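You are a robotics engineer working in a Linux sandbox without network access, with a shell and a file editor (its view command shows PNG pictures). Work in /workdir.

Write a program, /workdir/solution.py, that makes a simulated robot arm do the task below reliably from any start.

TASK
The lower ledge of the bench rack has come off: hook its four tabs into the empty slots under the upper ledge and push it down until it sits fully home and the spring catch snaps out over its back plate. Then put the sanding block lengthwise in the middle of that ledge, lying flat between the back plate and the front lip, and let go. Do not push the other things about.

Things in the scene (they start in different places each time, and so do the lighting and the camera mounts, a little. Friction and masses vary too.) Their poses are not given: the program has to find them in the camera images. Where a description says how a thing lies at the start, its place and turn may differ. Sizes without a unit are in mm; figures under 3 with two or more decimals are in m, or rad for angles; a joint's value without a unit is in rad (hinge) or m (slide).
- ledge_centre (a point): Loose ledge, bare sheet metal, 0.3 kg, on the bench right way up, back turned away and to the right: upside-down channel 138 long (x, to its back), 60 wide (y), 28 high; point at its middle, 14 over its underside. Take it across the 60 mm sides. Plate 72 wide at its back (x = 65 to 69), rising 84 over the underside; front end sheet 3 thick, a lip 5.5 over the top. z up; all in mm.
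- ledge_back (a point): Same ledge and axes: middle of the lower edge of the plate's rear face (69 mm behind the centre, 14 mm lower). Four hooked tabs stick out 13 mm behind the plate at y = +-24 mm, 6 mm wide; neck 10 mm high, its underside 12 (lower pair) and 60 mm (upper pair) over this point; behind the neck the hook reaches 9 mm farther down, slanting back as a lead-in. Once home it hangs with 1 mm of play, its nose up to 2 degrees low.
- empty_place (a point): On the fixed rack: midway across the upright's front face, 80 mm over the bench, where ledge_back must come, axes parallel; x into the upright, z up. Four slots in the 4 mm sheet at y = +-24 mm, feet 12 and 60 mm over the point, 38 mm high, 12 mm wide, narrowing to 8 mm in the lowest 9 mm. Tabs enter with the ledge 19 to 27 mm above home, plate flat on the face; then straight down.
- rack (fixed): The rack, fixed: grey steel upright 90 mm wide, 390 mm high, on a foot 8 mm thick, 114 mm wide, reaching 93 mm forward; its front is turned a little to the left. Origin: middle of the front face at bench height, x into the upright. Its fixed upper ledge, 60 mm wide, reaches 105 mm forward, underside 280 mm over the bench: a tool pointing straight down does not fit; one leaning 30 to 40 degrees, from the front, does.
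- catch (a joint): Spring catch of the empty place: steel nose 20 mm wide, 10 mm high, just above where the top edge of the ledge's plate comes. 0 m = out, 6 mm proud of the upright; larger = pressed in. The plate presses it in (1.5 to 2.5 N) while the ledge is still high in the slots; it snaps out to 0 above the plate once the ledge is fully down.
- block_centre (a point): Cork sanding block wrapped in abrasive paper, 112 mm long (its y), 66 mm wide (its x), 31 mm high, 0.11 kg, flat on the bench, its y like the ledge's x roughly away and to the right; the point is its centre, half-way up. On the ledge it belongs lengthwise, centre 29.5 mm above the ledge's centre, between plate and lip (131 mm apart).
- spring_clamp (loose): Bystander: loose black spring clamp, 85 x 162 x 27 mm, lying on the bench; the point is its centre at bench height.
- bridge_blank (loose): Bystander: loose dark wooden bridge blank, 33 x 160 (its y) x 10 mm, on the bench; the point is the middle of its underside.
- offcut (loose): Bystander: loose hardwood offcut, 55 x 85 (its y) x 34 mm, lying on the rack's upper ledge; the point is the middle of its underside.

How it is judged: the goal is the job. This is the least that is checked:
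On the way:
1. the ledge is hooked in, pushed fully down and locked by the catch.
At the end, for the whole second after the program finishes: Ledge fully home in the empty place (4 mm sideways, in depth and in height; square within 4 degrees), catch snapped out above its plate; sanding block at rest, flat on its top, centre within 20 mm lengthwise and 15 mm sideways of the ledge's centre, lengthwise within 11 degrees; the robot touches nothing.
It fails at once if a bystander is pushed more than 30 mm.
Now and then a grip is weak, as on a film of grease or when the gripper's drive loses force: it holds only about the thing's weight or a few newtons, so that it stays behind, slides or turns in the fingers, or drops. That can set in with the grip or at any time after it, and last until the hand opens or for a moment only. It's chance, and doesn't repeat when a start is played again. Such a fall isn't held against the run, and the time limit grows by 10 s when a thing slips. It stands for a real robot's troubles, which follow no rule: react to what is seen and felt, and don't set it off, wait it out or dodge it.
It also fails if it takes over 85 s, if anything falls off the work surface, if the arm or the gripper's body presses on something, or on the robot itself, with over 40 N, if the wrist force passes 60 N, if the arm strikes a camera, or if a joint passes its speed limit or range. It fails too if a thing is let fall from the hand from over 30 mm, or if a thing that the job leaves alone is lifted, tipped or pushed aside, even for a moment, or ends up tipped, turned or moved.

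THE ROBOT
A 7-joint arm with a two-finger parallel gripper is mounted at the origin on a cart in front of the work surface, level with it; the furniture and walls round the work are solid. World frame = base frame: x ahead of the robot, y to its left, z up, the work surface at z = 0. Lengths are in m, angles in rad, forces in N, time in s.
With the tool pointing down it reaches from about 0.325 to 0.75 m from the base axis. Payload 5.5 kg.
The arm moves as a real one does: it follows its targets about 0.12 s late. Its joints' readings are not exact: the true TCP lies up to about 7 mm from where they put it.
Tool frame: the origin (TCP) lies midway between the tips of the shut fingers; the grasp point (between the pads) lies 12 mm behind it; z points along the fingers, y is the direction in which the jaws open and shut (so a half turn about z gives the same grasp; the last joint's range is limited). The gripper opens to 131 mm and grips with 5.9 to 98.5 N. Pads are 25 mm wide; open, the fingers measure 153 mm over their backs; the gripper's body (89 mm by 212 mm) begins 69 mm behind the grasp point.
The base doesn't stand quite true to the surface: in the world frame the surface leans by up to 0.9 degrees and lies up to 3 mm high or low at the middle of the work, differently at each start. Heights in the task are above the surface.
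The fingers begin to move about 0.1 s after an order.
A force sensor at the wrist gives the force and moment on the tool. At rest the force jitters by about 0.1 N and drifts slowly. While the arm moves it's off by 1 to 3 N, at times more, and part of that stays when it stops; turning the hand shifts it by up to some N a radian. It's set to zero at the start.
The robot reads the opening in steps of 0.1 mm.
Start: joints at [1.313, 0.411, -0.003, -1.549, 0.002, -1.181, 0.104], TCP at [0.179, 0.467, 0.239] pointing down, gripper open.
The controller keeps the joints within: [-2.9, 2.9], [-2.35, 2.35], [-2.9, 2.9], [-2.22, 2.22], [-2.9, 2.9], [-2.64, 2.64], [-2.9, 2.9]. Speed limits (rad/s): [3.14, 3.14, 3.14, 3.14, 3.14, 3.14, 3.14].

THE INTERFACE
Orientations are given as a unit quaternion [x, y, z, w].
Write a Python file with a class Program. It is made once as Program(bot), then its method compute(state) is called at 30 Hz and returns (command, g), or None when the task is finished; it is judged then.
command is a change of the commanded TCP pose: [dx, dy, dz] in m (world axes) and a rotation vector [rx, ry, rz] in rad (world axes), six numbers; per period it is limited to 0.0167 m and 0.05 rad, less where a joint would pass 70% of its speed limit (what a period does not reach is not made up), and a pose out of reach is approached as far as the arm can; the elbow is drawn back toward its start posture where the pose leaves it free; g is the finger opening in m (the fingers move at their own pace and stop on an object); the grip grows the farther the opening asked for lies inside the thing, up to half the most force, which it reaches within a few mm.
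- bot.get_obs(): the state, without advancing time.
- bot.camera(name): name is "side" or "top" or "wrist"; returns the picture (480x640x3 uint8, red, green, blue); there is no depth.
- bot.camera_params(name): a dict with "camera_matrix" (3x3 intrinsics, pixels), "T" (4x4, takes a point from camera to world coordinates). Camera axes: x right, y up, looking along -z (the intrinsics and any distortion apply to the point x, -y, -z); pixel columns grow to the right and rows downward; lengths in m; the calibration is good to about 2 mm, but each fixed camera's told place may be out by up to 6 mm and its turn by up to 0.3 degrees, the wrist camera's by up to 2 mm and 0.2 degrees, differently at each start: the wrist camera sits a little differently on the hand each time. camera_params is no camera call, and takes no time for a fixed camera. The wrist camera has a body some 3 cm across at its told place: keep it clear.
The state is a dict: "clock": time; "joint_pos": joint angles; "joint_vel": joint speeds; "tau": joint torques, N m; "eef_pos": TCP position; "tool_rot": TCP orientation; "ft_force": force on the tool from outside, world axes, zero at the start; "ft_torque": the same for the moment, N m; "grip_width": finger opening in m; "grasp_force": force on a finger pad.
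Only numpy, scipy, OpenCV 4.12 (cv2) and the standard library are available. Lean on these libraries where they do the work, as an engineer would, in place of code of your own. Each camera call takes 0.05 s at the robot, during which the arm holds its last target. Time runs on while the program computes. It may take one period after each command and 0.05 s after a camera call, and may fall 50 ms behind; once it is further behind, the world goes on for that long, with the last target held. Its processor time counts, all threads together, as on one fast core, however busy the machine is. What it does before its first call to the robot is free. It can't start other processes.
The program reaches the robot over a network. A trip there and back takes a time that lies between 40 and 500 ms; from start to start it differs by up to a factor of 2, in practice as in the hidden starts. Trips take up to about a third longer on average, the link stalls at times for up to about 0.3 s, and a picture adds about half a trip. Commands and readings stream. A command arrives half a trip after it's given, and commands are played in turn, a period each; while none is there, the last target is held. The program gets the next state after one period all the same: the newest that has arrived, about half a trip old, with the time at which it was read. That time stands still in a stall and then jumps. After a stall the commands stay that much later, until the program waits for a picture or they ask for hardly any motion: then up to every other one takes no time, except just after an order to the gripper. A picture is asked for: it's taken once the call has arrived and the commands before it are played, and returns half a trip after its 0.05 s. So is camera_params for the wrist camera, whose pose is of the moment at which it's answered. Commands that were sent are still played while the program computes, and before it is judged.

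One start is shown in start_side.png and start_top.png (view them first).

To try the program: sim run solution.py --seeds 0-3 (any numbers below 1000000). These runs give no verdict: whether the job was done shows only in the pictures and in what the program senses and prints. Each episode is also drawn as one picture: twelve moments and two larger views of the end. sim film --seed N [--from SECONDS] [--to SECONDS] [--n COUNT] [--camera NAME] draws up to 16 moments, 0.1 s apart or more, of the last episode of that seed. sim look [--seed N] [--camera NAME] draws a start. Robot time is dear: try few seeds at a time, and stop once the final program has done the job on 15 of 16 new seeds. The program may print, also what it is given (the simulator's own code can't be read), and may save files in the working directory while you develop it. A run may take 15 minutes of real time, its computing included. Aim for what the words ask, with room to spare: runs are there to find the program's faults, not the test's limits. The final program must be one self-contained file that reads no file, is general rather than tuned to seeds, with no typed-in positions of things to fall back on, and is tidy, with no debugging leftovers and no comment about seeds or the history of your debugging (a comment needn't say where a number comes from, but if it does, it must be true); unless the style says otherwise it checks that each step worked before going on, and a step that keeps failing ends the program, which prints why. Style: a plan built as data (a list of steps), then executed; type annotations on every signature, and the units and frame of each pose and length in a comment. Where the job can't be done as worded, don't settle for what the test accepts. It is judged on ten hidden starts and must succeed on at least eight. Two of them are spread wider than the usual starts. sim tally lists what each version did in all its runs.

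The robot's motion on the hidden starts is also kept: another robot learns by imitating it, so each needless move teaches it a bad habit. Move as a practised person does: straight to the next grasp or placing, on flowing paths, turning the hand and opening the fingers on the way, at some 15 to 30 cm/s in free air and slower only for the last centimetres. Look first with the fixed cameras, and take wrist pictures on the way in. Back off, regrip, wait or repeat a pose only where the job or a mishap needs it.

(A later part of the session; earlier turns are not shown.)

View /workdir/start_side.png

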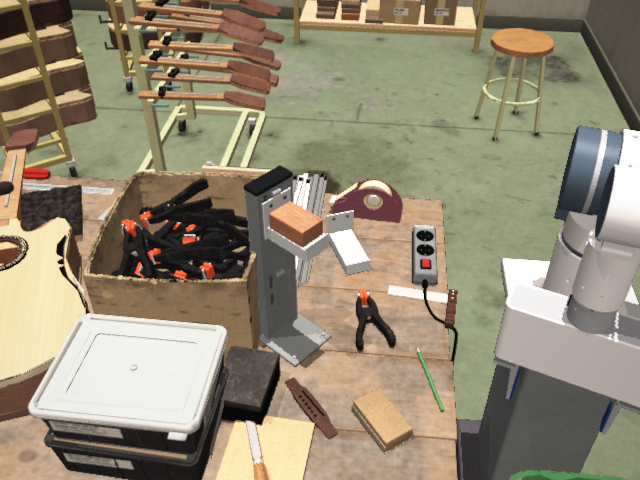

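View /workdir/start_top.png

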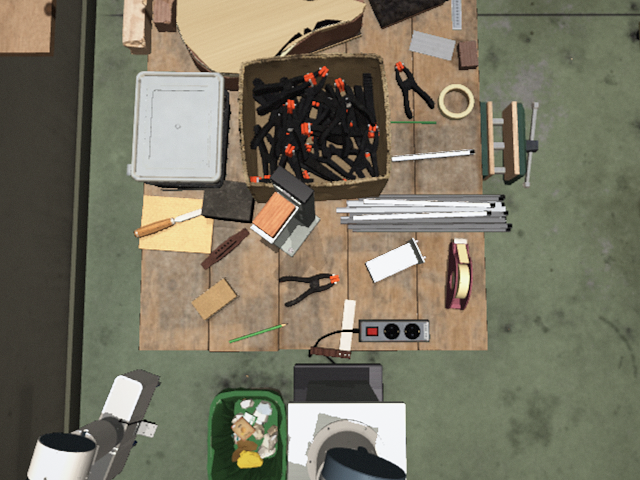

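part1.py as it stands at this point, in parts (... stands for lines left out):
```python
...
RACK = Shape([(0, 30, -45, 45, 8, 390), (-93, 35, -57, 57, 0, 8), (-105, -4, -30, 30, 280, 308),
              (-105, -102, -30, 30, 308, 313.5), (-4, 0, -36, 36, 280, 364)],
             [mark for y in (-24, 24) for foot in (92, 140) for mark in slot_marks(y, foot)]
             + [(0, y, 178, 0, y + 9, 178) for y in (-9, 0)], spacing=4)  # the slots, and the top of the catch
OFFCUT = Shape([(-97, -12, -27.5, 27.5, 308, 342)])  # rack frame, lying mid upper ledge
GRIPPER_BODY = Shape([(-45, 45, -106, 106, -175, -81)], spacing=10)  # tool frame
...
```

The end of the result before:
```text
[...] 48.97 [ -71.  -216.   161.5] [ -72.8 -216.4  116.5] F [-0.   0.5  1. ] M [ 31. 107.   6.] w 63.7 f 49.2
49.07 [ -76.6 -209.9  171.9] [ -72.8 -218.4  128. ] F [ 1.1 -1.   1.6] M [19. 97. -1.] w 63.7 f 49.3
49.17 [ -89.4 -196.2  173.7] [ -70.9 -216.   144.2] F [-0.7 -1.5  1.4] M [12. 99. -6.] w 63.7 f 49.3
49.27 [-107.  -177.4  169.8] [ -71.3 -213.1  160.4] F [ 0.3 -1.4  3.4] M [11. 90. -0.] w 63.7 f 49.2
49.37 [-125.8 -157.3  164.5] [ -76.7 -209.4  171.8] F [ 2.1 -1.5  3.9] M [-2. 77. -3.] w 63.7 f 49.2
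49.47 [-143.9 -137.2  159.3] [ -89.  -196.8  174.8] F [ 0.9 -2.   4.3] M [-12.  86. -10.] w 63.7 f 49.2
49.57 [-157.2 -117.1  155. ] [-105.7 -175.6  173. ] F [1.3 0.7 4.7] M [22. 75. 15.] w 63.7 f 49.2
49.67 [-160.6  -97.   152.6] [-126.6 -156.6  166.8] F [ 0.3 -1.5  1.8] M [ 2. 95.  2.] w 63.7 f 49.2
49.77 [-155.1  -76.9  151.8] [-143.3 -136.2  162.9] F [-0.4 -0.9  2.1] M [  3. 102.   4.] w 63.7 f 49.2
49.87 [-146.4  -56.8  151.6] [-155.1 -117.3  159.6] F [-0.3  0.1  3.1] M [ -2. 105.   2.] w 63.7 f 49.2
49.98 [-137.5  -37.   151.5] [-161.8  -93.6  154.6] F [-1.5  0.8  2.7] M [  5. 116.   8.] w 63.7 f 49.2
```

```bash
cd /workdir && python - <<'E'
from ed import F
f=F('part1.py')
f.rep('''             + [(0, y, 178, 0, y + 9, 178) for y in (-9, 0)], spacing=4)  # the slots, and the top of the catch''',
'''             + [(0, y, 178, 0, y + 9, 178) for y in (-9, 0)]  # top and sides of the catch
             + [(-3, y, 169, -3, y, 176) for y in (-10, 10)], spacing=5)''')
f=F('part3.py')
f.rep("offset = shift(*(seen - thing.frame)[:2, 3])","offset = shift(*(seen - thing.frame)[:3, 3] * (1, 1, 0.5))  # the height is seen less well")
f.fn('carry','''    def carry(self, to: Array) -> Motion:
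        """Carry the held thing to a pose in front of the rack."""
        arm, legs = self.arm, []
        if not self.at_rack(arm.target):
            x, y, _ = (inv(self.rack) @ arm.target)[:3, 3]
            back = min(0.0, -0.23 - x) if self.ledge_home and y > -0.12 else 0.0  # m, from under the ledge's nose
            low = shift(z=min(0.0, self.held.spot[2, 3] + 0.005 - arm.target[2, 3])) @ arm.target  # at the bench
            clear = shift(*(self.rack[:3, 0] * back)) @ low
            lifts = [(shift(z=0.02) @ low, 0.1), (shift(z=0.045) @ clear, 0.18), (self.over(clear), FAST)]
            legs = [leg for leg in lifts if leg[0][2, 3] > arm.target[2, 3]] + self.gate(lifts[-1][0])
        elif self.held is self.ledge and self.off_home()[0] > -0.015:  # up first, in case a tab has caught
            legs = [(shift(z=np.clip(ENTRY_HEIGHT - self.off_home()[2], 0, ENTRY_HEIGHT)) @ arm.target, 0.03)]
        yield from self.firmly(arm.arrive(*legs, (self.camera_clear(to @ self.held.grip), 0.22)))
''')
f.rep("shift(-0.042, 0, ENTRY_HEIGHT) @ HOME)","shift(-0.041, 0, ENTRY_HEIGHT + 0.004) @ HOME)")
f.rep("(-4, CREEP * 0.6))","(-6, CREEP * 0.6))")
f.rep('''        require(self.hooked(), "the tabs missed the slots")
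''','''        require(self.hooked(), "the tabs missed the slots")
        self.rack = self.rack @ shift(self.off_home()[0])  # touch tells best where the face is
''')
f.rep("spread(2, 2, 3, 0.3, 0.3, 0.4), view","spread(1, 2, 2.5, 0.3, 0.3, 0.4), view")
f.rep("z < 3 * MM","z < 3.5 * MM")
f.rep("return x > -6 and","return x > -6.5 and")
f.rep('''        above, legs = hand(tilt, np.clip(rise(inv(flat) @ thing.frame), 0.0, 0.015)), []
''','''        height = rise(inv(flat) @ thing.frame)
        if height < 0.005 and abs(tilt) < 5 * DEG:  # it is lying there already
            return
        above, legs = hand(tilt, np.clip(height, 0.0, 0.015)), []
''')
E
sh mk.sh; OMP_NUM_THREADS=1 python t1.py | tail -30; cat > ev6.py <<'E'
from show import *
import glob
np.set_printoptions(precision=1,linewidth=220,suppress=True);ims=[]
for f in sorted(glob.glob('d/r*.pkl')):
    o=load(f[3:-4]);P=o['pics']
    for j,p in enumerate(P):
        if p['cam']!='wrist' or P[j-1]['cam']!='wrist' or not .063<p['st']['grip_width']<.065: continue
        E=tp(p['st']);v=wv(o,p);sc=[(hand_shape(.064),E),(RACK,p['rack']),(LEDGE,p['l'][0])];g=E@inv(p['b'][1])
        r=locate(BLOCK,g,spread(3,.8,3,.3,.6,.4),v,sc);print(f,'%.2f'%r.support,pr(inv(g)@r.frame),pr(inv(r.frame)@E@DOWN))
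        if f[3:-4] in('74181','72005','28937'):
            im=cv2.resize(p['im'][:340,170:470,::-1],None,fx=2,fy=2,interpolation=cv2.INTER_CUBIC)
            for q in v.project(apply(r.frame,BLOCK.points[visible(BLOCK,r.frame,v,sc)])): cv2.circle(im,(int((q[0]-170+.5)*2),int((q[1]+.5)*2)),1,(0,255,0),-1)
            ims.append(im)
cv2.imwrite('v.png',np.hstack(ims))
E
python ev6.py
```

View /workdir/v.png

```text
   rack 0.66
   ledge 0.68 [437.5 375.8  12.9] -55.0
   block 0.76 [ 490.5 -133.3   12.8] -52.0
   rack 0.56
   ledge 0.73 [392.9 410.4  13.2] -45.0
   block 0.66 [540.  -86.9  14.9] -53.0
   rack 0.66
   ledge 0.74 [492.6 291.4  14.5] -66.0
   block 0.73 [ 524.3 -138.6   15.1] -78.0
   rack 0.63
   ledge 0.80 [507.  -92.7  14.6] -65.0
   block 0.67 [428.6 408.   15.3] -50.0
   rack 0.57
   ledge 0.63 [412.1 381.9  13.6] -50.0
   block 0.75 [535.9 -98.9  14.4] -47.0
   rack 0.60
   ledge 0.78 [ 525.8 -164.4   16.4] -58.0
   block 0.67 [482.5 284.3  16.3] -62.0
   rack 0.55
   ledge 0.70 [451.8 337.6  15.5] -45.0
   block 0.74 [ 520.  -108.2   15. ] -47.0
   rack 0.62
   ledge 0.72 [507.4 -59.2  12.6] -54.0
   block 0.75 [454.1 318.2  13.6] -70.0
   rack 0.54
   ledge 0.76 [513.3 -62.6  13.3] -45.0
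   block 0.72 [416.2 333.1  14.3] -56.0
   rack 0.45
   ledge 0.65 [ 521.6 -154.8   15.7] -68.0
   block 0.54 [451.  285.8  15.9] -63.0
d/r10476.pkl 0.57 [-3.7 -1.2 -1.3  0.  -0.   0. ] [-18.7   1.2  -0.9  -0.  -35.8  -0. ]
d/r10476.pkl 0.72 [ 2.2 -1.7 -0.3  0.2 -0.1  0. ] [-24.5   1.8  -1.9  -0.2 -35.8  -0. ]
d/r2043.pkl 0.67 [-0.2 -0.1  0.1 -0.1 -0.  -0. ] [-23.9   1.4   2.7   0.1 -47.7  -0.1]
d/r22039.pkl 0.53 [ 0.  -0.7  0.9  0.1 -0.  -0. ] [-22.9   0.7  -3.5  -0.1 -32.6   0. ]
d/r23556.pkl 0.65 [-2.8 -0.2  3.9  0.3  0.  -0. ] [-19.7   0.3  -6.2  -0.3 -35.1   0. ]
d/r23556.pkl 0.81 [ 0.7  0.1 -1.8  0.1 -0.1 -0. ] [-19.5   0.5  -8.   -0.7 -37.2   0.1]
d/r28937.pkl 0.80 [-1.3 -0.8  2.4  0.2  0.  -0. ] [-20.7   0.9   0.   -0.2 -34.9   0. ]
d/r37720.pkl 0.62 [ 0.2 -1.3 -1.4  0.1  0.   0. ] [-17.1   1.3  -2.1  -0.1 -37.   -0. ]
d/r4617.pkl 0.59 [-8.4  0.1 -0.8  0.1 -0.  -0. ] [-14.1  -0.   -1.7  -0.1 -32.8   0. ]
d/r4617.pkl 0.53 [ 1.1  0.  -2.5 -0.   0.1 -0. ] [-17.    0.9   1.2   0.1 -35.    0.1]
d/r4617.pkl 0.52 [-2.  -1.   1.8  0.   0.2  0. ] [-27.6  -0.5   4.7  -0.2 -44.6  -0.1]
d/r49010.pkl 0.67 [-4.3 -0.1  3.2  0.4  0.1 -0. ] [-18.2   0.3  -5.5  -0.4 -35.1   0. ]
d/r63060.pkl 0.55 [-1.4  0.8  0.1  0.3 -0.  -0. ] [-21.1  -0.7  -2.4  -0.3 -35.2   0.1]
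d/r68632.pkl 0.64 [-0.2 -0.8  0.3  0.5  0.1 -0. ] [-22.3   1.   -2.8  -0.5 -35.3   0. ]
d/r72005.pkl 0.77 [-0.6 -0.6  2.8  0.3  0.1 -0. ] [-20.8   0.7  -1.6  -0.3 -35.1   0. ]
d/r74181.pkl 0.44 [ 1.9 -1.  -1.7  0.4 -0.1 -0. ] [-23.4   1.1   3.3  -0.4 -34.8   0. ]
d/r85548.pkl 0.52 [ 2.  -0.4  0.1  0.4 -0.1 -0. ] [-24.5   0.6  -2.4  -0.4 -35.2   0. ]
```

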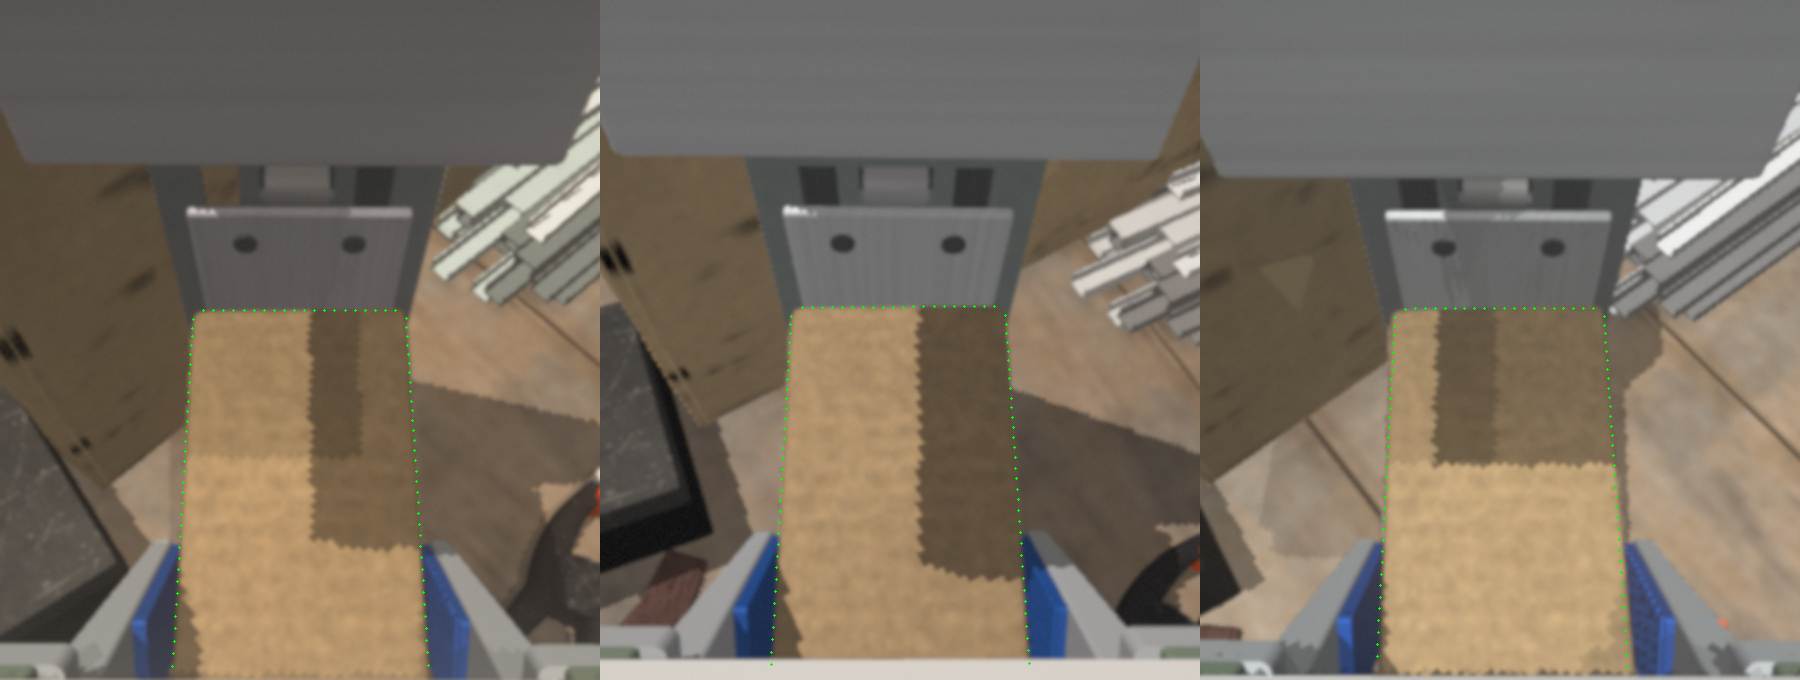

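```bash
cd /workdir && cp part3.py part3.bak && python - <<'E'
from ed import F
f=F('part1.py')
f.rep('''def inv(frame: Array) -> Array:
''','''def inv(frame: Array) -> Array:
    """The pose of the parent frame in the pose's own frame (m)."""
''')
f.rep('''    def _sample(ends: Array, spacing: float) -> Array:
''','''    def _sample(ends: Array, spacing: float) -> Array:
        """Points about the spacing apart between two ends (all in m, own frame)."""
''')
f.rep('''    boxes = [(-14, 14, half + 1''','''    boxes = [(-14, 14, half + 1''')
f.rep("    half = opening / MM / 2\n","    half = opening / MM / 2  # mm, as are the boxes\n")
f.rep("BLOCK = Shape([(-55, 55, -31, 31, -15.5, 15.5)])","BLOCK = Shape([(-55, 55, -31, 31, -15.5, 15.5)])  # the outline that it shows in pictures")
f.rep("with their poses\n","with their poses (m, world)\n")
f.rep("# camera pose, x right, y down, z ahead","# camera pose (m, world), x right, y down, z ahead")
f.rep('''"""told: camera pose with the robot interface's camera axes."""''','''"""told: camera pose (m, world) with the robot interface's camera axes."""''')
f.rep('''class Fit:
    frame: Array  # pose of the thing
''','''class Fit:
    """Where a thing is seen, and how well."""
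    frame: Array  # pose of the thing (m, world)
''')
f.rep('''inside a border (px), at the pose."""''','''inside a border (px), at the pose (m, world)."""''')
f.rep('''"""Scan the picture across the shape's edges, at evenly spaced offsets (px).''','''"""Scan the picture across the edges of the shape at a pose (m, world), at evenly spaced offsets (px).''')
f.rep('''"""A few poses round the guess whose edges match the view best (cross-entropy search)."""''','''"""A few poses (m, world) round the guess whose edges match the view best (cross-entropy search)."""''')
f.rep(", seed: int = 0)",", draw: int = 0)");f.rep("default_rng(seed)","default_rng(draw)");f.rep("seed=attempt","attempt")
f.rep('''    spread: how uncertain the guess is (m and rad, along and about the thing's own axes).
''','''    guess, start: the pose expected, and the one to start from if another (m, world).
    spread: how uncertain the guess is (m and rad, along and about the thing's own axes).
''')
f.rep('''given a guess at its pose and that guess's spread."""''','''given a guess at its pose (m, world) and that guess's spread."""''')
f.rep('''def best_of(fits: Sequence[Fit]) -> Fit:
''','''def best_of(fits: Sequence[Fit]) -> Fit:
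    """The fit with the most support; one with none if there are no fits."""
''')
f.rep('''"""Poses of the level rectangles (size in m, at a world height in m) that stand out most in a tint."""''','''"""Poses (m, world) of the level rectangles (size in m, at a height in m) that stand out most in a tint."""''')
f.rep("np.arange(-138, 42, 6.0), []","np.arange(-138, 42, 6.0), []  # yaws in degrees")
f=F('part2.py')
f.rep("# one tool pose per period","# one tool pose (m, world) per period")
f.rep("# tool pose to pass,","# tool pose to pass (m, world),")
f.rep('''"""Tool poses, one per period,''','''"""Tool poses (m, world), one per period,''')
f.rep("# tool pose at the start, clear","# m, world: tool pose at the start, clear")
f.rep("# tool pose that the commands","# m, world: tool pose that the commands")
f.rep("# wrist camera, tool frame","# m, tool frame: pose of the wrist camera")
f.rep('"""Tool pose as last read."""','"""Tool pose (m, world) as last read."""')
f.rep('leads on to the given tool pose."""','leads on to the given tool pose (m, world)."""')
f.rep('by a world offset, to','by an offset (m, world), to')
f.rep('''    def stalled(self) -> bool:
''','''    def stalled(self) -> bool:
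        """Whether the link has stopped bringing new readings."""
''')
f.rep('''    def hand(self) -> Scenery:
''','''    def hand(self) -> Scenery:
        """The hand as something that hides things from the cameras."""
''')
f.rep("        back = before[:3, 3] - end[:3, 3]\n","        back = before[:3, 3] - end[:3, 3]  # m, world\n")
f.rep('''                overrun = max((self.target[:3, 3] - point) @ direction for point in (sent[0], here))
''','''                overrun = max((self.target[:3, 3] - point) @ direction for point in (sent[0], here))  # m
''')
f.rep("drift = across @ (sent[0] - here)\n","drift = across @ (sent[0] - here)  # m, world\n")
f.rep("here, load = self.tool[:3, 3], self.force - unloaded\n","here, load = self.tool[:3, 3], self.force - unloaded  # m and N, world\n")
f.rep('''def require(condition: bool, otherwise: str) -> None:
''','''def require(condition: bool, otherwise: str) -> None:
    """Fail the running step unless the condition holds."""
''')
E
cat > part3.py <<'E'
# -------------------------------------------------------------------------------------------- job

HOME = shift(-69 * MM, 0, 94 * MM)  # rack frame: the ledge when home
PLATE_FOOT = shift(69 * MM, 0, -14 * MM)  # ledge frame: lower edge of the plate's rear face
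PLATE_TOP = shift(69 * MM, 0, 70 * MM)  # ledge frame: its upper edge
ON_LEDGE = shift(-0.5 * MM, 0, 29.5 * MM)  # ledge frame: the block in its place
GRASP_POINT = shift(z=-12 * MM)  # tool frame: between the pads
ENTRY_HEIGHT = 23 * MM  # rack z over home, where the tabs pass the slots
CAMERA_LIMIT = -135 * MM  # rack x that keeps the wrist camera clear of the upper ledge
CARRY_HEIGHT = 137 * MM  # rack z of the TCP, clear of the lower ledge and of things on the bench
WRIST_LENGTH = 0.384  # m along the tool's z, from the wrist joint to the TCP
WRIST_RADIUS = 0.335  # m, the least distance from the base axis to which the wrist folds with ease
GRASPS = ((35, 0), (35, 4), (35, -4), (35, 8), (33, -8), (35, 12), (31, -12))  # lean and skew of the hand, degrees
FINGER_GAP = 10 * MM  # tool y, on each side of a thing before gripping it
LOOSE = 0.25 * MM  # tool y, squeeze that holds a thing but lets it swing
FIRM = 25.0  # N on a pad, the least of a sound grip
CONFIRMED = 0.38  # least support of a fit to a wrist picture that is believed
MAX_FAILURES = 4  # of one step


def spread(x: float, y: float, z: float, roll: float, pitch: float, yaw: float) -> Array:
    """Uncertainty of a pose, from mm along and degrees about its own axes to m and rad."""
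    return np.r_[np.array([x, y, z]) * MM, np.array([roll, pitch, yaw]) * DEG]


def heading(frame: Array) -> float:
    """Yaw (rad) of a thing or the levelled tool, by its y axis, however far it is pitched."""
    return float(np.arctan2(-frame[0, 1], frame[1, 1]))


def dip(frame: Array) -> float:
    """Pitch (rad) of a thing about its y axis, positive with its +x end down."""
    return float(np.arctan2(-frame[2, 0], frame[2, 2]))


def pitched(frame: Array, pivot: Array, angle: float) -> Array:
    """A pose turned by an angle (rad) about the y axis of a pivot pose in the same parent frame."""
    return pivot @ pose(pitch=angle) @ inv(pivot) @ frame


def at_least(height: float, tool: Array) -> Array:
    """The tool pose (m, world), raised to a height (m, world) if it is lower."""
    return shift(z=max(0.0, height - tool[2, 3])) @ tool


@dataclass(eq=False)
class Thing:
    """One of the two things to be moved."""
    name: str
    shape: Shape
    width: float  # m, own y: across which it is gripped
    half_height: float  # m, own z: from its underside to its centre
    grasp_height: float  # m, own z: from its underside to the grasp point
    top_size: tuple[float, float]  # m, own x and y: of its top face
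    tint: Callable[[Array], Array]
    play: Array  # spread of its pose in the fingers, if it has not slipped
    look_back: float  # m, own x: how far behind its grasp the hand looks from, to see enough of it
    least_load: Optional[float]  # N m at the wrist when it is borne fully; None if too light to tell
    frame: Optional[Array] = None  # m, world: its pose when last seen
    grip: Optional[Array] = None  # m, own frame: pose of the tool that holds it
    spot: Optional[Array] = None  # m, world: its pose on the bench at the start
    disturbed: bool = False  # whether it may lie askew after a mishap


class Job:
    """What is known of the scene, and the steps that work on it."""

    def __init__(self, arm: Arm) -> None:
        self.arm = arm
        self.ledge = Thing("ledge", LEDGE, width=60 * MM, half_height=14 * MM, grasp_height=23 * MM,
                           top_size=(131 * MM, 60 * MM), tint=pale, play=spread(4, 1.5, 4, 0.5, 3, 0.7),
                           look_back=0.0, least_load=0.37)
        self.block = Thing("block", BLOCK, width=64 * MM, half_height=15.5 * MM, grasp_height=27 * MM,
                           top_size=(110 * MM, 62 * MM), tint=tan, play=spread(3, 0.8, 3, 0.3, 0.6, 0.4),
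                           look_back=24 * MM, least_load=None)
        self.rack: Optional[Array] = None  # m, world: its pose
        self.held: Optional[Thing] = None
        self.unloaded = np.zeros(3)  # N, world: force reading with the held thing in free air
        self.empty_moment = 0.0  # N m: moment reading with the empty hand in free air
        self.first_views: list[View] = []  # of the scene at the start
        self.ledge_home = False
        self.block_placed = False
        self.mishap = False  # whether a step has failed and things have yet to be sorted out
        self.regrip = False  # whether another mishap with this grip calls for a fresh one

    # ---- what is known

    def scenery(self, without: Shape) -> Scenery:
        """What may hide the given shape from a camera."""
        things = [(RACK, self.rack), (OFFCUT, self.rack), *self.arm.hand()]
        if self.ledge_home or self.held is self.ledge:
            things.append((LEDGE, self.ledge.frame))
        if self.held is self.block:
            things.append((BLOCK, self.block.frame))
        return [(shape, frame) for shape, frame in things if shape is not without]

    def in_rack(self, frame: Array) -> Array:
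        """Position (m, rack frame) of a pose (m, world)."""
        return (inv(self.rack) @ frame)[:3, 3]

    def off_home(self) -> Array:
        """How far the lower edge of the ledge's plate is from its place (m, rack frame)."""
        return self.in_rack(self.ledge.frame @ PLATE_FOOT) - (HOME @ PLATE_FOOT)[:3, 3]

    def hooked(self) -> bool:
        """Whether the tabs are in the slots."""
        x, y, z = self.off_home() / MM  # mm, rack frame
        return x > -6.5 and abs(y) < 6 and -6 < z < 30 and abs(dip(self.ledge.frame)) < 10 * DEG

    def at_rack(self, tool: Array) -> bool:
        """Whether a tool pose (m, world) is at or over the lower ledge's place."""
        x, y, z = self.in_rack(tool)  # m, rack frame
        return x > -0.19 and abs(y) < 0.06 and z > 0.06

    def grip_will_do(self) -> bool:
        """Whether the held thing sits so in the fingers that the hand can bring it to its place."""
        thing = self.held
        x, _, z = (thing.grip @ GRASP_POINT)[:3, 3]  # m, thing's frame
        camera = (HOME @ thing.grip @ self.arm.mount)[0, 3]  # m, rack x
        lean = -dip(thing.grip @ DOWN)
        return (x > -0.055 and abs(z) < thing.half_height + 4 * MM
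                and 25 * DEG < lean < 48 * DEG and camera < CAMERA_LIMIT + 9 * MM)

    def block_error(self) -> Array:
        """How far the block is from its place (m and rad, ledge frame)."""
        return to_step(inv(self.ledge.frame @ ON_LEDGE) @ self.block.frame)

    def block_in_place(self) -> bool:
        return bool((np.abs(self.block_error()) < spread(9, 8, 4, 4, 2.5, 6)).all())

    def lost(self) -> bool:
        """Whether the fingers have closed where the held thing was."""
        return self.held is not None and self.arm.state["grip_width"] < self.held.width - 12 * MM

    def watch(self) -> None:
        """The checks that hold throughout."""
        require(np.linalg.norm(self.arm.force) < 42, "the hand ran into something")
        if self.lost():
            thing, self.held = self.held, None
            thing.frame = self.arm.tool @ inv(thing.grip)
            raise StepFailed(f"the {thing.name} slipped out")

    # ---- seeing

    def see(self, shape: Shape, guess: Array, doubt: Array, view: View, what: str) -> Array:
        """The pose (m, world) of a thing in a wrist view; doubt is the guess's spread."""
        fit = locate(shape, guess, doubt, view, self.scenery(without=shape))
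        print('   see', what, '%.2f' % fit.support, to_step(inv(guess) @ fit.frame) * [1e3, 1e3, 1e3, 57.3, 57.3, 57.3]) #DBG
        require(fit.support > CONFIRMED, f"the wrist camera does not find {what}")
        return fit.frame

    def see_held(self, view: View) -> None:
        """Measure how the held thing sits in the fingers."""
        thing, tool = self.held, self.arm.tool
        thing.frame = self.see(thing.shape, tool @ inv(thing.grip), thing.play, view,
                               f"the {thing.name} where it was gripped")
        thing.grip = inv(thing.frame) @ tool

    def check_grip(self, view: View) -> None:
        """Measure the held thing's place in the fingers, and check that it can be put in so."""
        self.see_held(view)
        self.unloaded = self.arm.force
        require(self.grip_will_do(), f"the {self.held.name} has slid or turned in the fingers")

    def on_bench(self, thing: Thing, views: Sequence[View], searched: Sequence[View]) -> list[Fit]:
        """Fits to the views of the thing lying flat on the bench within reach. Its colour in the
        searched views suggests where, and counts in the support."""
        fits, scenery = [], self.scenery(without=thing.shape)
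        for view in searched:
            for rank, top in enumerate(rectangles(view, thing.tint, 2 * thing.half_height, thing.top_size, 4)):
                if 0.33 < np.linalg.norm(top[:2, 3]) < 0.7:  # m from the base axis
                    guess = top @ shift(z=-thing.half_height)
                    fit = refine(thing.shape, guess, spread(10, 10, 3, 0.6, 0.6, 10), views, scenery)
                    fits.append(Fit(fit.frame, fit.support - 0.03 * rank))
        return fits

    # ---- ways; tool poses are in m, world

    def backed(self, tool: Array, distance: float) -> Array:
        """The tool pose drawn back from the rack by a distance (m, along the rack's -x)."""
        return shift(*(self.rack[:3, 0] * -distance)) @ tool

    def camera_clear(self, tool: Array) -> Array:
        """The tool pose, drawn back as far as needed to keep the wrist camera off the upper ledge."""
        x, y, _ = self.in_rack(tool @ self.arm.mount)  # m, rack frame
        return self.backed(tool, max(0.0, x - CAMERA_LIMIT - 3 * MM)) if abs(y) < 0.06 else tool

    def roomy(self, choices: Sequence[Array], clearance: float) -> Array:
        """The first of the tool poses that the arm can fold to with the gripper's body a clearance (m)
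        off the rack, or else the one that comes nearest to that."""
        def room(tool: Array) -> float:
            wrist = np.linalg.norm((tool @ shift(z=-WRIST_LENGTH))[:2, 3]) - WRIST_RADIUS  # m
            body = RACK.distance(apply(inv(self.rack) @ tool, GRIPPER_BODY.points)) - clearance  # m
            return min(wrist, body, 0.0)

        return max(choices, key=room)

    def grasp_pose(self, thing: Thing) -> Array:
        """Tool pose to grip the thing with, so far toward its nose that the wrist camera will stay in
        front of the upper ledge. Where room is short the hand is skewed: the fingers turn the thing."""
        choices = []
        for lean, skew in np.array(GRASPS) * DEG:
            turn = pose(pitch=-lean) @ DOWN @ inv(GRASP_POINT)
            along = CAMERA_LIMIT - HOME[0, 3] - (turn @ self.arm.mount)[0, 3]  # m, thing's frame
            point = (thing.frame @ shift(along, 0, thing.grasp_height - thing.half_height))[:3, 3]  # m, world
            choices.append(self.camera_clear(pose(point, heading(thing.frame) + skew) @ turn))
        return self.roomy(choices, 22 * MM)

    def over(self, tool: Array, back: float = 0.0) -> Array:
        """A tool pose raised 7 cm and drawn back (m), and turned where that gives it more room."""
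        yaw = heading(tool @ DOWN)
        raised = tool[:3, 3] + [-back * np.cos(yaw), -back * np.sin(yaw), 0.07]  # m, world
        return self.roomy([pose(raised, turn * DEG) @ shift(*-tool[:3, 3]) @ tool
                           for turn in (0, 5, -5, 10, -10, 15, -15, 20)], 75 * MM)

    def gate(self, away: Array) -> list[Leg]:
        """The leg by which the hand passes between a tool pose away from the rack and the rack's
        front. Lengths are in m, rack frame."""
        local = inv(self.rack) @ away @ DOWN
        (x, y, _), (yaw, pitch, _) = local[:3, 3], angles(local)
        height = CARRY_HEIGHT + (0.015 if self.held else 0.0)
        if y < -0.12:
            return [(self.rack @ pose((min(-0.17, x), -0.11, height), yaw / 3, pitch) @ DOWN, FAST)]
        if not self.ledge_home:
            return []
        gate_x = -0.225 if self.held else -0.17
        return [(self.rack @ pose((gate_x, y * min(1, gate_x / x) ** 2, height), yaw / 2, pitch) @ DOWN, FAST)]

    def by_front(self, start: Array, end: Array) -> list[Leg]:
        """The leg midway between base and rack, for a way from one side of the rack to the other."""
        right, left = sorted((start, end), key=lambda tool: tool[1, 3])
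        if not right[1, 3] + 0.1 < self.rack[1, 3] < left[1, 3] - 0.1:  # m, world y
            return []
        bearing = np.arctan2(self.rack[1, 3], self.rack[0, 3])
        point = (0.455 * np.cos(bearing), 0.455 * np.sin(bearing), CARRY_HEIGHT)  # m, world
        return [(pose(point, min(heading(right @ DOWN) + 0.55, heading(left @ DOWN)), -24 * DEG) @ DOWN, FAST)]

    def back_out(self) -> Leg:
        """The leg that takes the open fingers off a thing, 7 cm back along the tool."""
        return self.arm.target @ shift(z=-0.07), 0.18

    # ---- steps

    def survey(self) -> Motion:
        """Find rack, ledge and block with the fixed cameras; the offcut on top gives the rack away."""
        views = self.first_views = self.arm.fixed_views()
        (x0, x1), (y0, y1), (_, height) = OFFCUT.boxes[0]  # m, rack frame
        guesses = [top @ shift(-(x0 + x1) / 2, 0, -height)
                   for top in rectangles(views[0], orange, height, (x1 - x0, y1 - y0), 4)]
        fit = best_of([refine(RACK, guess, spread(10, 10, 3, 0.6, 0.6, 10), views, [(OFFCUT, guess)])
                       for guess in guesses])
        print('   rack %.2f' % fit.support) #DBG
        require(fit.support > 0.3, "the rack is not to be seen")
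        self.rack = fit.frame
        for thing in (self.ledge, self.block):
            fit = best_of(self.on_bench(thing, views, views[:1]))
            print('  ', thing.name, '%.2f' % fit.support, fit.frame[:3, 3] * 1e3, heading(fit.frame) // DEG) #DBG
            require(fit.support > 0.3, f"the {thing.name} is not to be seen")
            thing.frame = thing.spot = fit.frame
        yield self.arm.target

    def reach(self, thing: Thing) -> Motion:
        """Bring the open hand 7 cm over the thing and see exactly where it lies."""
        arm, grasp = self.arm, self.grasp_pose(thing)
        above = grasp @ shift(z=-0.07) if self.at_rack(grasp) else self.over(grasp, thing.look_back)
        if self.at_rack(arm.target) and not self.at_rack(grasp):
            legs = ([] if thing.disturbed else [self.back_out()]) + self.gate(above)
        elif self.at_rack(grasp) and not self.at_rack(arm.target):
            legs = [(self.backed(above, 0.06), FAST)]
        else:
            legs = self.by_front(arm.target, above)
        arm.opening = thing.width + 2 * FINGER_GAP
        yield from arm.arrive(*legs, (above, FAST))
        doubt = spread(5, 5, 1.5, 1.5, 1.5, 3) if thing.disturbed else spread(8, 8, 3, 0.6, 0.6, 2)
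        seen = self.see(thing.shape, thing.frame, doubt, arm.wrist_view(), f"the {thing.name}")
        if thing is self.ledge and not thing.disturbed:  # the arm and the fixed cameras disagree a little
            offset = shift(*(seen - thing.frame)[:3, 3] * (1, 1, 0.5))  # m, world; height is seen less well
            self.rack, self.block.frame = offset @ self.rack, offset @ self.block.frame
            arm.correct_fixed_cameras(offset)
        thing.frame, self.empty_moment = seen, arm.moment
        if not thing.disturbed:
            thing.spot = seen

    def grasp(self, thing: Thing) -> Motion:
        """Come down on the thing, the last 25 mm slowly, and close the fingers."""
        arm, grasp = self.arm, self.grasp_pose(thing)
        yield from arm.move((shift(z=0.025) @ grasp, 0.16), (grasp, NEAR))
        yield from arm.fingers(thing.width - 20 * MM, lambda state: state["grasp_force"] > FIRM)
        print('   grasp', arm.state["grip_width"], arm.state["grasp_force"]) #DBG
        require(abs(arm.state["grip_width"] - thing.width) < 8 * MM, f"the fingers missed the {thing.name}")
        local = inv(thing.frame) @ arm.tool  # m, thing's frame; the fingers centre the thing and square it up
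        thing.grip = pose((local[0, 3], 0, local[2, 3]), pitch=dip(local @ DOWN)) @ DOWN
        self.held, self.regrip = thing, False
        require((thing is self.ledge and self.hooked()) or self.grip_will_do(), f"the {thing.name} is not lying flat")

    def firmly(self, motion: Motion) -> Motion:
        """The motion, for as long as the grip is sound. A thing that is being lifted must be felt
        with its whole weight; else it is turning in the fingers, with one end left on the bench."""
        arm, thing, loads = self.arm, self.held, []
        start = arm.tool[2, 3]  # m, world z
        lifting = thing.least_load is not None and not self.regrip and start < 0.04
        for target in motion:
            require(arm.state["grasp_force"] > FIRM, f"the grip on the {thing.name} has gone weak")
            if lifting and arm.tool[2, 3] > start + 6 * MM and not arm.stalled:
                loads.append(arm.moment - self.empty_moment)
                lifting = len(loads) < 5
                if not lifting: print('   load', np.array(loads) * 100) #DBG
                require(lifting or np.mean(loads) > thing.least_load, f"the {thing.name} feels too light")
            yield target

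    def carry(self, to: Array) -> Motion:
        """Carry the held thing to a pose (m, world) in front of the rack."""
        arm, legs = self.arm, []
        if not self.at_rack(arm.target):
            x, y, _ = self.in_rack(arm.target)  # m, rack frame
            low = shift(z=min(0.0, self.held.spot[2, 3] + 0.005 - arm.target[2, 3])) @ arm.target  # at the bench
            clear = self.backed(low, max(0.0, x + 0.23)) if self.ledge_home and y > -0.12 else low  # of the ledge
            lifts = [(shift(z=0.02) @ low, 0.1), (shift(z=0.045) @ clear, 0.18), (self.over(clear), FAST)]
            legs = [leg for leg in lifts if leg[0][2, 3] > arm.target[2, 3]] + self.gate(lifts[-1][0])
        elif self.held is self.ledge and self.off_home()[0] > -15 * MM:  # up first, in case a tab has caught
            legs = [(shift(z=np.clip(ENTRY_HEIGHT - self.off_home()[2], 0, ENTRY_HEIGHT)) @ arm.target, 0.03)]
        yield from self.firmly(arm.arrive(*legs, (self.camera_clear(to @ self.held.grip), 0.22)))

    def present_ledge(self) -> Motion:
        """Stop where the slots show over the plate, and measure both."""
        yield from self.carry(self.rack @ shift(-41 * MM, 0, ENTRY_HEIGHT + 4 * MM) @ HOME)  # offset in the rack frame
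        view = self.arm.wrist_view()
        self.check_grip(view)
        self.rack = self.see(RACK, self.rack, spread(6, 6, 4, 0.5, 0.5, 1), view, "the slots")

    def hook_ledge(self) -> Motion:
        """Go in until the plate touches the face; tabs that miss the slots stop it well short."""
        arm, entry = self.arm, shift(z=ENTRY_HEIGHT) @ HOME @ self.ledge.grip  # tool pose, m, rack frame
        gaps = ((15, 0.035), (2.5, CREEP), (-6, CREEP * 0.6))  # mm from plate to face, and m/s
        legs = [(self.rack @ shift(-gap * MM) @ entry, speed) for gap, speed in gaps]
        yield from self.firmly(arm.press(legs, self.rack[:3, 0], 6.0, self.unloaded))
        self.ledge.frame = arm.tool @ inv(self.ledge.grip)
        print('   hook', self.off_home() * 1000) #DBG
        require(self.hooked(), "the tabs missed the slots")
        self.rack = self.rack @ shift(self.off_home()[0])  # touch tells best where the face is

    def push_home(self) -> Motion:
        """Push down with the plate flat against the face. How far down it is shows from the slots' tops
        over the plate; fully down, it leaves the catch free."""
        arm, ledge, down = self.arm, self.ledge, -self.rack[:3, 2]
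        level, high = arm.target, self.off_home()[2]  # tool pose (m, world), and m over home
        if ledge.disturbed:  # turn it level about the plate's edge that touches the face
            tilt = dip(inv(self.rack) @ ledge.frame)
            level = pitched(level, ledge.frame @ (PLATE_TOP if tilt > 0 else PLATE_FOOT), -tilt)
        depths = ((max(high - 0.012, 0.0), 0.03), (high + 0.006, CREEP))  # m below here, and m/s
        legs = [(shift(*(down * depth)) @ level, speed) for depth, speed in depths]
        yield from arm.press(legs, down, 13.0 if ledge.disturbed else 7.0, self.unloaded, lean=5.0 * self.rack[:3, 0])
        yield from arm.hold(2)
        view = arm.wrist_view()
        self.see_held(view)
        self.rack = self.see(RACK, self.rack, spread(1, 2, 2.5, 0.3, 0.3, 0.4), view, "the slots")
        print('   home', self.off_home() * 1000, angles(inv(self.rack) @ self.ledge.frame) / DEG) #DBG
        (x, _, z), tilt = self.off_home(), dip(inv(self.rack) @ ledge.frame)  # m and rad, rack frame
        require(self.hooked() and z < 3.5 * MM, "the ledge is not fully down")
        require(x > -3.5 * MM and -5 * DEG < tilt < 2.5 * DEG, "the ledge is wedged in the slots")
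        self.ledge_home = True
        ledge.frame = self.rack @ pitched(HOME, HOME @ PLATE_FOOT, -1.5 * DEG)  # as it hangs once let go

    def let_go(self) -> Motion:
        thing, self.held = self.held, None
        yield from self.arm.fingers(thing.width + 2 * FINGER_GAP,
                                    lambda state: state["grip_width"] > thing.width + 2 * MM)
        require(self.arm.state["grip_width"] > thing.width, "the fingers do not open")

    def present_block(self) -> Motion:
        """Stop where the ledge's plate shows beyond the block, and measure both."""
        yield from self.carry(self.ledge.frame @ shift(-25 * MM, 0, 28 * MM) @ ON_LEDGE)  # offset in the ledge frame
        view = self.arm.wrist_view()
        self.check_grip(view)
        self.ledge.frame = self.see(LEDGE, self.ledge.frame, spread(2, 2, 2, 0.4, 0.6, 0.5), view, "the ledge")

    def lay_block(self) -> Motion:
        """Lower the block until it touches; on the lip or the plate it touches too early."""
        arm, up = self.arm, self.ledge.frame[:3, 2]
        place = self.camera_clear(self.ledge.frame @ ON_LEDGE @ self.block.grip)  # tool pose, m, world
        heights = ((15, 0.08), (5, 0.04), (-10, CREEP))  # mm over the ledge, and m/s
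        legs = [(shift(*(up * z * MM)) @ place, speed) for z, speed in heights]
        yield from arm.press(legs, -up, 3.0, self.unloaded)
        print('   lay', (arm.tool - place)[:3, 3] @ up * 1000) #DBG
        require((arm.tool - place)[:3, 3] @ up < 7 * MM, "the block touched down too high")

    def inspect(self) -> Motion:
        """Draw the hand clear and see how the block lies."""
        yield from self.arm.arrive(self.back_out())
        self.block.frame = self.see(BLOCK, self.ledge.frame @ ON_LEDGE, spread(5, 5, 2, 1, 2, 3),
                                    self.arm.wrist_view(), "the block on the ledge")
        self.block_placed = self.block_in_place()
        require(self.block_placed, "the block does not lie flat in the middle")

    # ---- mishaps

    def sort_out(self) -> Motion:
        """After a failed step: find out where the thing in work is, and make ready to go on."""
        thing, arm = self.block if self.ledge_home else self.ledge, self.arm
        thing.disturbed = True
        if self.lost():
            self.held = None
        if self.held:
            self.find_in_hand()
            hooked = thing is self.ledge and self.hooked()
            sound = arm.state["grasp_force"] > FIRM and self.grip_will_do()
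            if (sound or hooked) and not self.regrip:
                self.regrip, self.mishap = True, False
                return
            if not hooked:
                yield from self.set_down()
            yield from self.let_go()
        arm.opening = thing.width + 2 * FINGER_GAP
        yield from self.find_again(thing)
        self.mishap = False

    def find_in_hand(self) -> None:
        """Look for the held thing at every angle it may have swung to in the fingers."""
        thing, views = self.held, [*self.arm.fixed_views(), self.arm.wrist_view()]
        tool, scenery, doubt = self.arm.tool, self.scenery(without=thing.shape), spread(9, 1, 6, 0.5, 6, 0.5)
        fits = []
        for angle in np.arange(-30, 100, 12) * DEG:
            guess = pitched(tool @ inv(thing.grip), tool @ GRASP_POINT, -angle)
            fits += [refine(thing.shape, guess, doubt, views, scenery, start)
                     for start in [guess, *search(thing.shape, guess, doubt, views[-1], scenery)[:1]]]
        thing.frame = best_of(fits).frame
        thing.grip = inv(thing.frame) @ tool
        print('   in hand', np.sort([f.support for f in fits])[::-1][:6] * 100, thing.grip[:3, 3] * 1e3, dip(thing.frame) // DEG) #DBG

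    def set_down(self) -> Motion:
        """Put the held thing down, on the ledge if it is over it, else where it came from. One that
        has turned in the fingers is stood on its lower end and let swing flat in a loosened grip."""
        thing, arm, points = self.held, self.arm, self.held.shape.points
        on_ledge = thing is self.block and self.at_rack(arm.tool)
        tilt, lean = dip(thing.frame), min(-dip(arm.tool @ DOWN), 36 * DEG)
        end = shift(thing.shape.boxes[0, 0, int(tilt > 0)], 0, -thing.half_height)  # m, own frame: its lower end
        overhang = apply(pitched(np.eye(4), end, tilt), points)[:, 0].max() - points[:, 0].max()  # m, own x
        flat = self.ledge.frame @ ON_LEDGE if on_ledge else thing.spot  # m, world: how it is to lie
        flat = flat @ shift(-max(0.0, overhang - (0.005 if on_ledge else 0.03)))  # short of what stands beyond

        def rise(local: Array) -> float:
            """How high (m) the thing's lowest point is, at a pose (m) in the frame of the thing lying flat."""
            return apply(local, points)[:, 2].min() + thing.half_height

        def hand(angle: float, height: float) -> Array:
            """Tool pose (m, world) with the thing pitched by the angle (rad), its lowest point the height (m) up."""
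            local = pitched(np.eye(4), end, angle)
            point = (shift(z=height - rise(local)) @ local @ thing.grip @ GRASP_POINT)[:3, 3]
            point[2] = max(point[2], thing.grasp_height - thing.half_height)
            return self.camera_clear(flat @ pose(point, pitch=-lean) @ DOWN @ inv(GRASP_POINT))

        lifted = rise(inv(flat) @ thing.frame)  # m
        if lifted < 5 * MM and abs(tilt) < 5 * DEG:
            return
        above, ways = hand(tilt, np.clip(lifted, 0.0, 0.015)), []
        if not on_ledge and np.linalg.norm((above - arm.target)[:2, 3]) > 0.06:  # m, world
            ways = [arm.target]
            if self.at_rack(arm.target):
                ways = [self.backed(arm.target, 0.05), *(tool for tool, _ in self.gate(above))]
            high = hand(tilt, 0.05)
            ways = [at_least(high[2, 3], tool) for tool in [*ways, high]]
        yield from arm.move(*((tool, 0.18) for tool in ways), (above, 0.12))
        arm.opening = arm.state["grip_width"] - LOOSE
        arc = [(hand(angle, 0.0), 0.04 if angle in (tilt, 0) else NEAR) for angle in np.linspace(tilt, 0, 5)]
        yield from takewhile(lambda _: np.linalg.norm(arm.force) < 25, arm.move(*arc))
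        yield from arm.ease_off()
        thing.frame = flat

    def find_again(self, thing: Thing) -> Motion:
        """Find the thing from close by, or failing that with the arm out of the cameras' way."""
        arm = self.arm
        x, _, z = self.in_rack(arm.target)  # m, rack frame
        if z < 0.06:
            yield from arm.arrive((self.over(arm.target), 0.18))
        elif self.at_rack(arm.target) and x > -0.125:
            yield from arm.arrive(self.back_out())
        fit = self.look_for(thing, [*arm.fixed_views(), arm.wrist_view()])
        if fit.support < 0.55:
            if np.linalg.norm((arm.target - arm.start)[:3, 3]) > 0.05:  # m, world, as are the heights
                up = self.backed(at_least(0.17, arm.target), 0.04)
                ways = [(at_least(0.18, tool), FAST) for tool, _ in self.by_front(up, arm.start)]
                yield from arm.arrive((up, 0.2), *ways, (arm.start, FAST))
            fit = self.look_for(thing, arm.fixed_views())
        require(fit.support > 0.45, f"the {thing.name} is not to be seen lying so that it can be gripped")
        thing.frame = fit.frame
        self.block_placed = thing is self.block and self.block_in_place()

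    def look_for(self, thing: Thing, views: Sequence[View]) -> Fit:
        """The best fit of the thing: where it was last, on end below that, in its place on the rack,
        or flat anywhere on the bench. What looked the same at the start is something else."""
        scenery, doubt = self.scenery(without=thing.shape), spread(10, 6, 5, 2, 5, 6)
        place = self.ledge.frame @ ON_LEDGE if thing is self.block else self.rack @ HOME  # m, world
        fits = [refine(thing.shape, guess, doubt, views, scenery, start) for guess in (thing.frame, place)
                for start in [guess, *search(thing.shape, guess, doubt, views[-1], scenery)]]
        on_end = (thing.frame @ shift(-0.03))[:3, 3]  # m, world
        on_end[2] = thing.spot[2, 3] - thing.half_height + thing.shape.boxes[:, 0, 1].max()
        for turn in np.arange(-30, 31, 15) * DEG:
            guess, doubt = pose(on_end, heading(thing.frame) + turn, 90 * DEG), spread(1.5, 25, 25, 6, 2, 1)
            fits += [refine(thing.shape, guess, doubt, views, scenery, start)
                     for view in views[:2] for start in search(thing.shape, guess, doubt, view, scenery)[:1]]
        fits += self.on_bench(thing, views, views)
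        print('   again', np.array([f.support for f in fits]) * 100) #DBG
        for fit in sorted(fits, key=lambda fit: -fit.support)[:8]:
            before = refine(thing.shape, fit.frame, spread(8, 8, 3, 1, 1, 1), self.first_views, [(RACK, self.rack)])
            print('      %.2f %.2f' % (fit.support, before.support), fit.frame[:3, 3] * 1e3, heading(fit.frame) // DEG, dip(fit.frame) // DEG) #DBG
            if np.linalg.norm((fit.frame - thing.spot)[:3, 3]) < 40 * MM or before.support < fit.support - 0.1:
                askew = refine(thing.shape, fit.frame, spread(5, 5, 6, 6, 6, 5), views, scenery)
                return askew if askew.support > fit.support + 0.1 else fit
        return best_of([])


# ------------------------------------------------------------------------------------------- plan

@dataclass
class Step:
    name: str
    action: Callable[[], Motion]  # raises StepFailed if it did not work
    needed: Callable[[], bool]  # the plan starts over after a failure, and skips what is done


def make_plan(job: Job) -> list[Step]:
    def ledge_to_fetch() -> bool:
        return not job.ledge_home and job.held is None

    def ledge_to_hook() -> bool:
        return not job.ledge_home and not job.hooked()

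    def block_to_fetch() -> bool:
        return not job.block_placed and job.held is None

    def block_to_place() -> bool:
        return not job.block_placed

    return [
        Step("survey the bench", job.survey, lambda: job.block.frame is None),
        Step("sort out the mishap", job.sort_out, lambda: job.mishap),
        Step("reach for the ledge", partial(job.reach, job.ledge), ledge_to_fetch),
        Step("grasp the ledge", partial(job.grasp, job.ledge), ledge_to_fetch),
        Step("bring the ledge before the slots", job.present_ledge, ledge_to_hook),
        Step("hook the tabs in", job.hook_ledge, ledge_to_hook),
        Step("push the ledge home", job.push_home, lambda: not job.ledge_home),
        Step("let go of the ledge", job.let_go, lambda: job.held is job.ledge),
        Step("reach for the block", partial(job.reach, job.block), block_to_fetch),
        Step("grasp the block", partial(job.grasp, job.block), block_to_fetch),
        Step("bring the block over the ledge", job.present_block, block_to_place),
        Step("lay the block down", job.lay_block, block_to_place),
        Step("let go of the block", job.let_go, lambda: job.held is job.block),
        Step("withdraw and inspect", job.inspect, block_to_place),
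    ]


class Program:
    """Executes the plan, one tool pose per period."""

    def __init__(self, bot: Any) -> None:
        self.arm = Arm(bot)
        self.job = Job(self.arm)
        self.targets = self.execute(make_plan(self.job))

    def execute(self, plan: Sequence[Step]) -> Motion:
        failures: Counter[str] = Counter()
        while True:
            try:
                for step in plan:
                    if step.needed():
                        print(f"{self.arm.state['clock']:.1f} {step.name}") #DBG
                        for target in step.action():
                            yield target
                            self.job.watch()
                along, across = np.abs(self.job.block_error()[:2]) / MM  # mm, ledge frame
                print(f"Done: the ledge is home; the block is {along:.0f} mm along and {across:.0f} mm across "
                      "from its middle.")
                return
            except StepFailed as failure:
                print(f"Could not {step.name}: {failure}.")
                failures[step.name] += 1
                self.job.mishap = self.job.block.frame is not None
                yield from self.arm.ease_off()
                if failures[step.name] == MAX_FAILURES:
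                    print(f"Giving up: the step '{step.name}' has failed {MAX_FAILURES} times.")
                    return

    def compute(self, state: dict[str, Any]) -> Optional[tuple[Array, float]]:
        self.arm.sense(state)
        target = next(self.targets, None)
        return None if target is None else self.arm.command(target)
E
sh mk.sh; awk 'length>120{print FILENAME": "FNR}' solution.py; python -m pyflakes solution.py 2>&1 | head; grep -n -i "seed\|dbg" solution.py; wc -l solution.py; grep -n -B3 -A1 '^# ------' solution.py | head -50; OMP_NUM_THREADS=1 python t1.py | grep rack | tr '\n' ' '; OMP_NUM_THREADS=1 python fake.py 2 20
```

```text
1105 solution.py
30-DEG = np.pi / 180
31-
32-
33:# ------------------------------------------------------------------------------------------ poses
34-
--
74-    return np.r_[frame[:3, 3], Rotation.from_matrix(frame[:3, :3]).as_rotvec()]
75-
76-
77:# ----------------------------------------------------------------------------------------- shapes
78-
--
160-Scenery = Sequence[tuple[Shape, Array]]  # things that may be in the way, with their poses (m, world)
161-
162-
163:# ----------------------------------------------------------------------------------------- vision
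164-
--
363-    return found
364-
365-
366:# -------------------------------------------------------------------------------------------- arm
367-
--
529-                return
530-
531-
532:# -------------------------------------------------------------------------------------------- job
533-
--
1029-        return best_of([])
1030-
1031-
1032:# ------------------------------------------------------------------------------------------- plan
1033-
   rack 0.58    rack 0.55    rack 0.66    rack 0.56    rack 0.66    rack 0.63    rack 0.57    rack 0.60    rack 0.55    rack 0.53    rack 0.54    rack 0.44 -qd                                                -1.6 p10   -1.4 [0.63, 0.14, -28.78, 0.56, -0.08, -47.94, 0.51, 0.31, -66.14]
-time                                             -20.0 p10  -19.8 [0.65, 0.16, -38.19, 0.38, 0.41, -50.51, 0.52, -0.14, -71.99]
block-ledge                                         9.0 p10   11.8 [0.67, 0.15, -23.19, 0.51, -0.05, -53.0, 0.51, 0.27, -42.46]
block-rack                                         39.0 p10   39.0 [0.63, 0.12, -22.18, 0.46, 0.35, -40.38, 0.48, -0.12, -57.44]
body-ledge reach for the block                     36.7 p10   36.7 [0.64, 0.15, -37.59, 0.44, 0.41, -44.26, 0.48, -0.17, -49.33]
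body-rack bring the block over the ledge           21.8 p10   31.7 [0.65, 0.16, -38.19, 0.38, 0.41, -50.51, 0.52, -0.14, -71.99]
body-rack bring the ledge before the slots         22.2 p10   35.9 [0.64, 0.17, -28.2, 0.54, -0.13, -68.55, 0.4, 0.29, -53.06]
body-rack hook the tabs in                         36.7 p10   36.7 [0.63, 0.14, -28.78, 0.56, -0.08, -47.94, 0.51, 0.31, -66.14]
body-rack lay the block down                       31.7 p10   31.7 [0.64, 0.16, -40.83, 0.47, 0.41, -66.83, 0.51, -0.1, -52.19]
body-rack let go of the block                      39.7 p10   39.7 [0.67, 0.15, -23.19, 0.51, -0.05, -53.0, 0.51, 0.27, -42.46]
body-rack push the ledge home                      36.7 p10   36.7 [0.65, 0.16, -38.19, 0.38, 0.41, -50.51, 0.52, -0.14, -71.99]
body-rack reach for the block                      25.5 p10   33.4 [0.65, 0.16, -38.19, 0.38, 0.41, -50.51, 0.52, -0.14, -71.99]
body-rack reach for the ledge                      35.7 p10   44.8 [0.64, 0.17, -28.2, 0.54, -0.13, -68.55, 0.4, 0.29, -53.06]
body-rack withdraw and inspect                     39.0 p10   39.0 [0.67, 0.15, -23.19, 0.51, -0.05, -53.0, 0.51, 0.27, -42.46]
cam hook the tabs in                               28.0 p10   28.0 [0.64, 0.16, -40.83, 0.47, 0.41, -66.83, 0.51, -0.1, -52.19]
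cam lay the block down                             34.6 p10   34.6 [0.65, 0.16, -41.4, 0.49, -0.12, -50.59, 0.5, 0.41, -45.84]
cam let go of the block                            34.6 p10   34.6 [0.64, 0.13, -22.64, 0.48, -0.1, -48.31, 0.4, 0.27, -65.55]
cam let go of the ledge                            28.0 p10   28.0 [0.64, 0.16, -40.83, 0.47, 0.41, -66.83, 0.51, -0.1, -52.19]
cam push the ledge home                            28.0 p10   28.0 [0.64, 0.16, -40.83, 0.47, 0.41, -66.83, 0.51, -0.1, -52.19]
cam reach for the block                            28.0 p10   28.0 [0.64, 0.15, -37.59, 0.44, 0.41, -44.26, 0.48, -0.17, -49.33]
cam withdraw and inspect                           34.6 p10   34.6 [0.65, 0.16, -41.4, 0.49, -0.12, -50.59, 0.5, 0.41, -45.84]
fing-ledge bring the block over the ledge          29.4 p10   29.4 [0.66, 0.15, -27.57, 0.52, -0.05, -67.39, 0.47, 0.36, -74.4]
fing-ledge reach for the block                     17.0 p10   17.3 [0.65, 0.16, -41.4, 0.49, -0.12, -50.59, 0.5, 0.41, -45.84]
ledge-rack                                         18.8 p10   28.0 [0.64, 0.17, -23.39, 0.49, 0.28, -73.82, 0.48, -0.14, -75.63]
```

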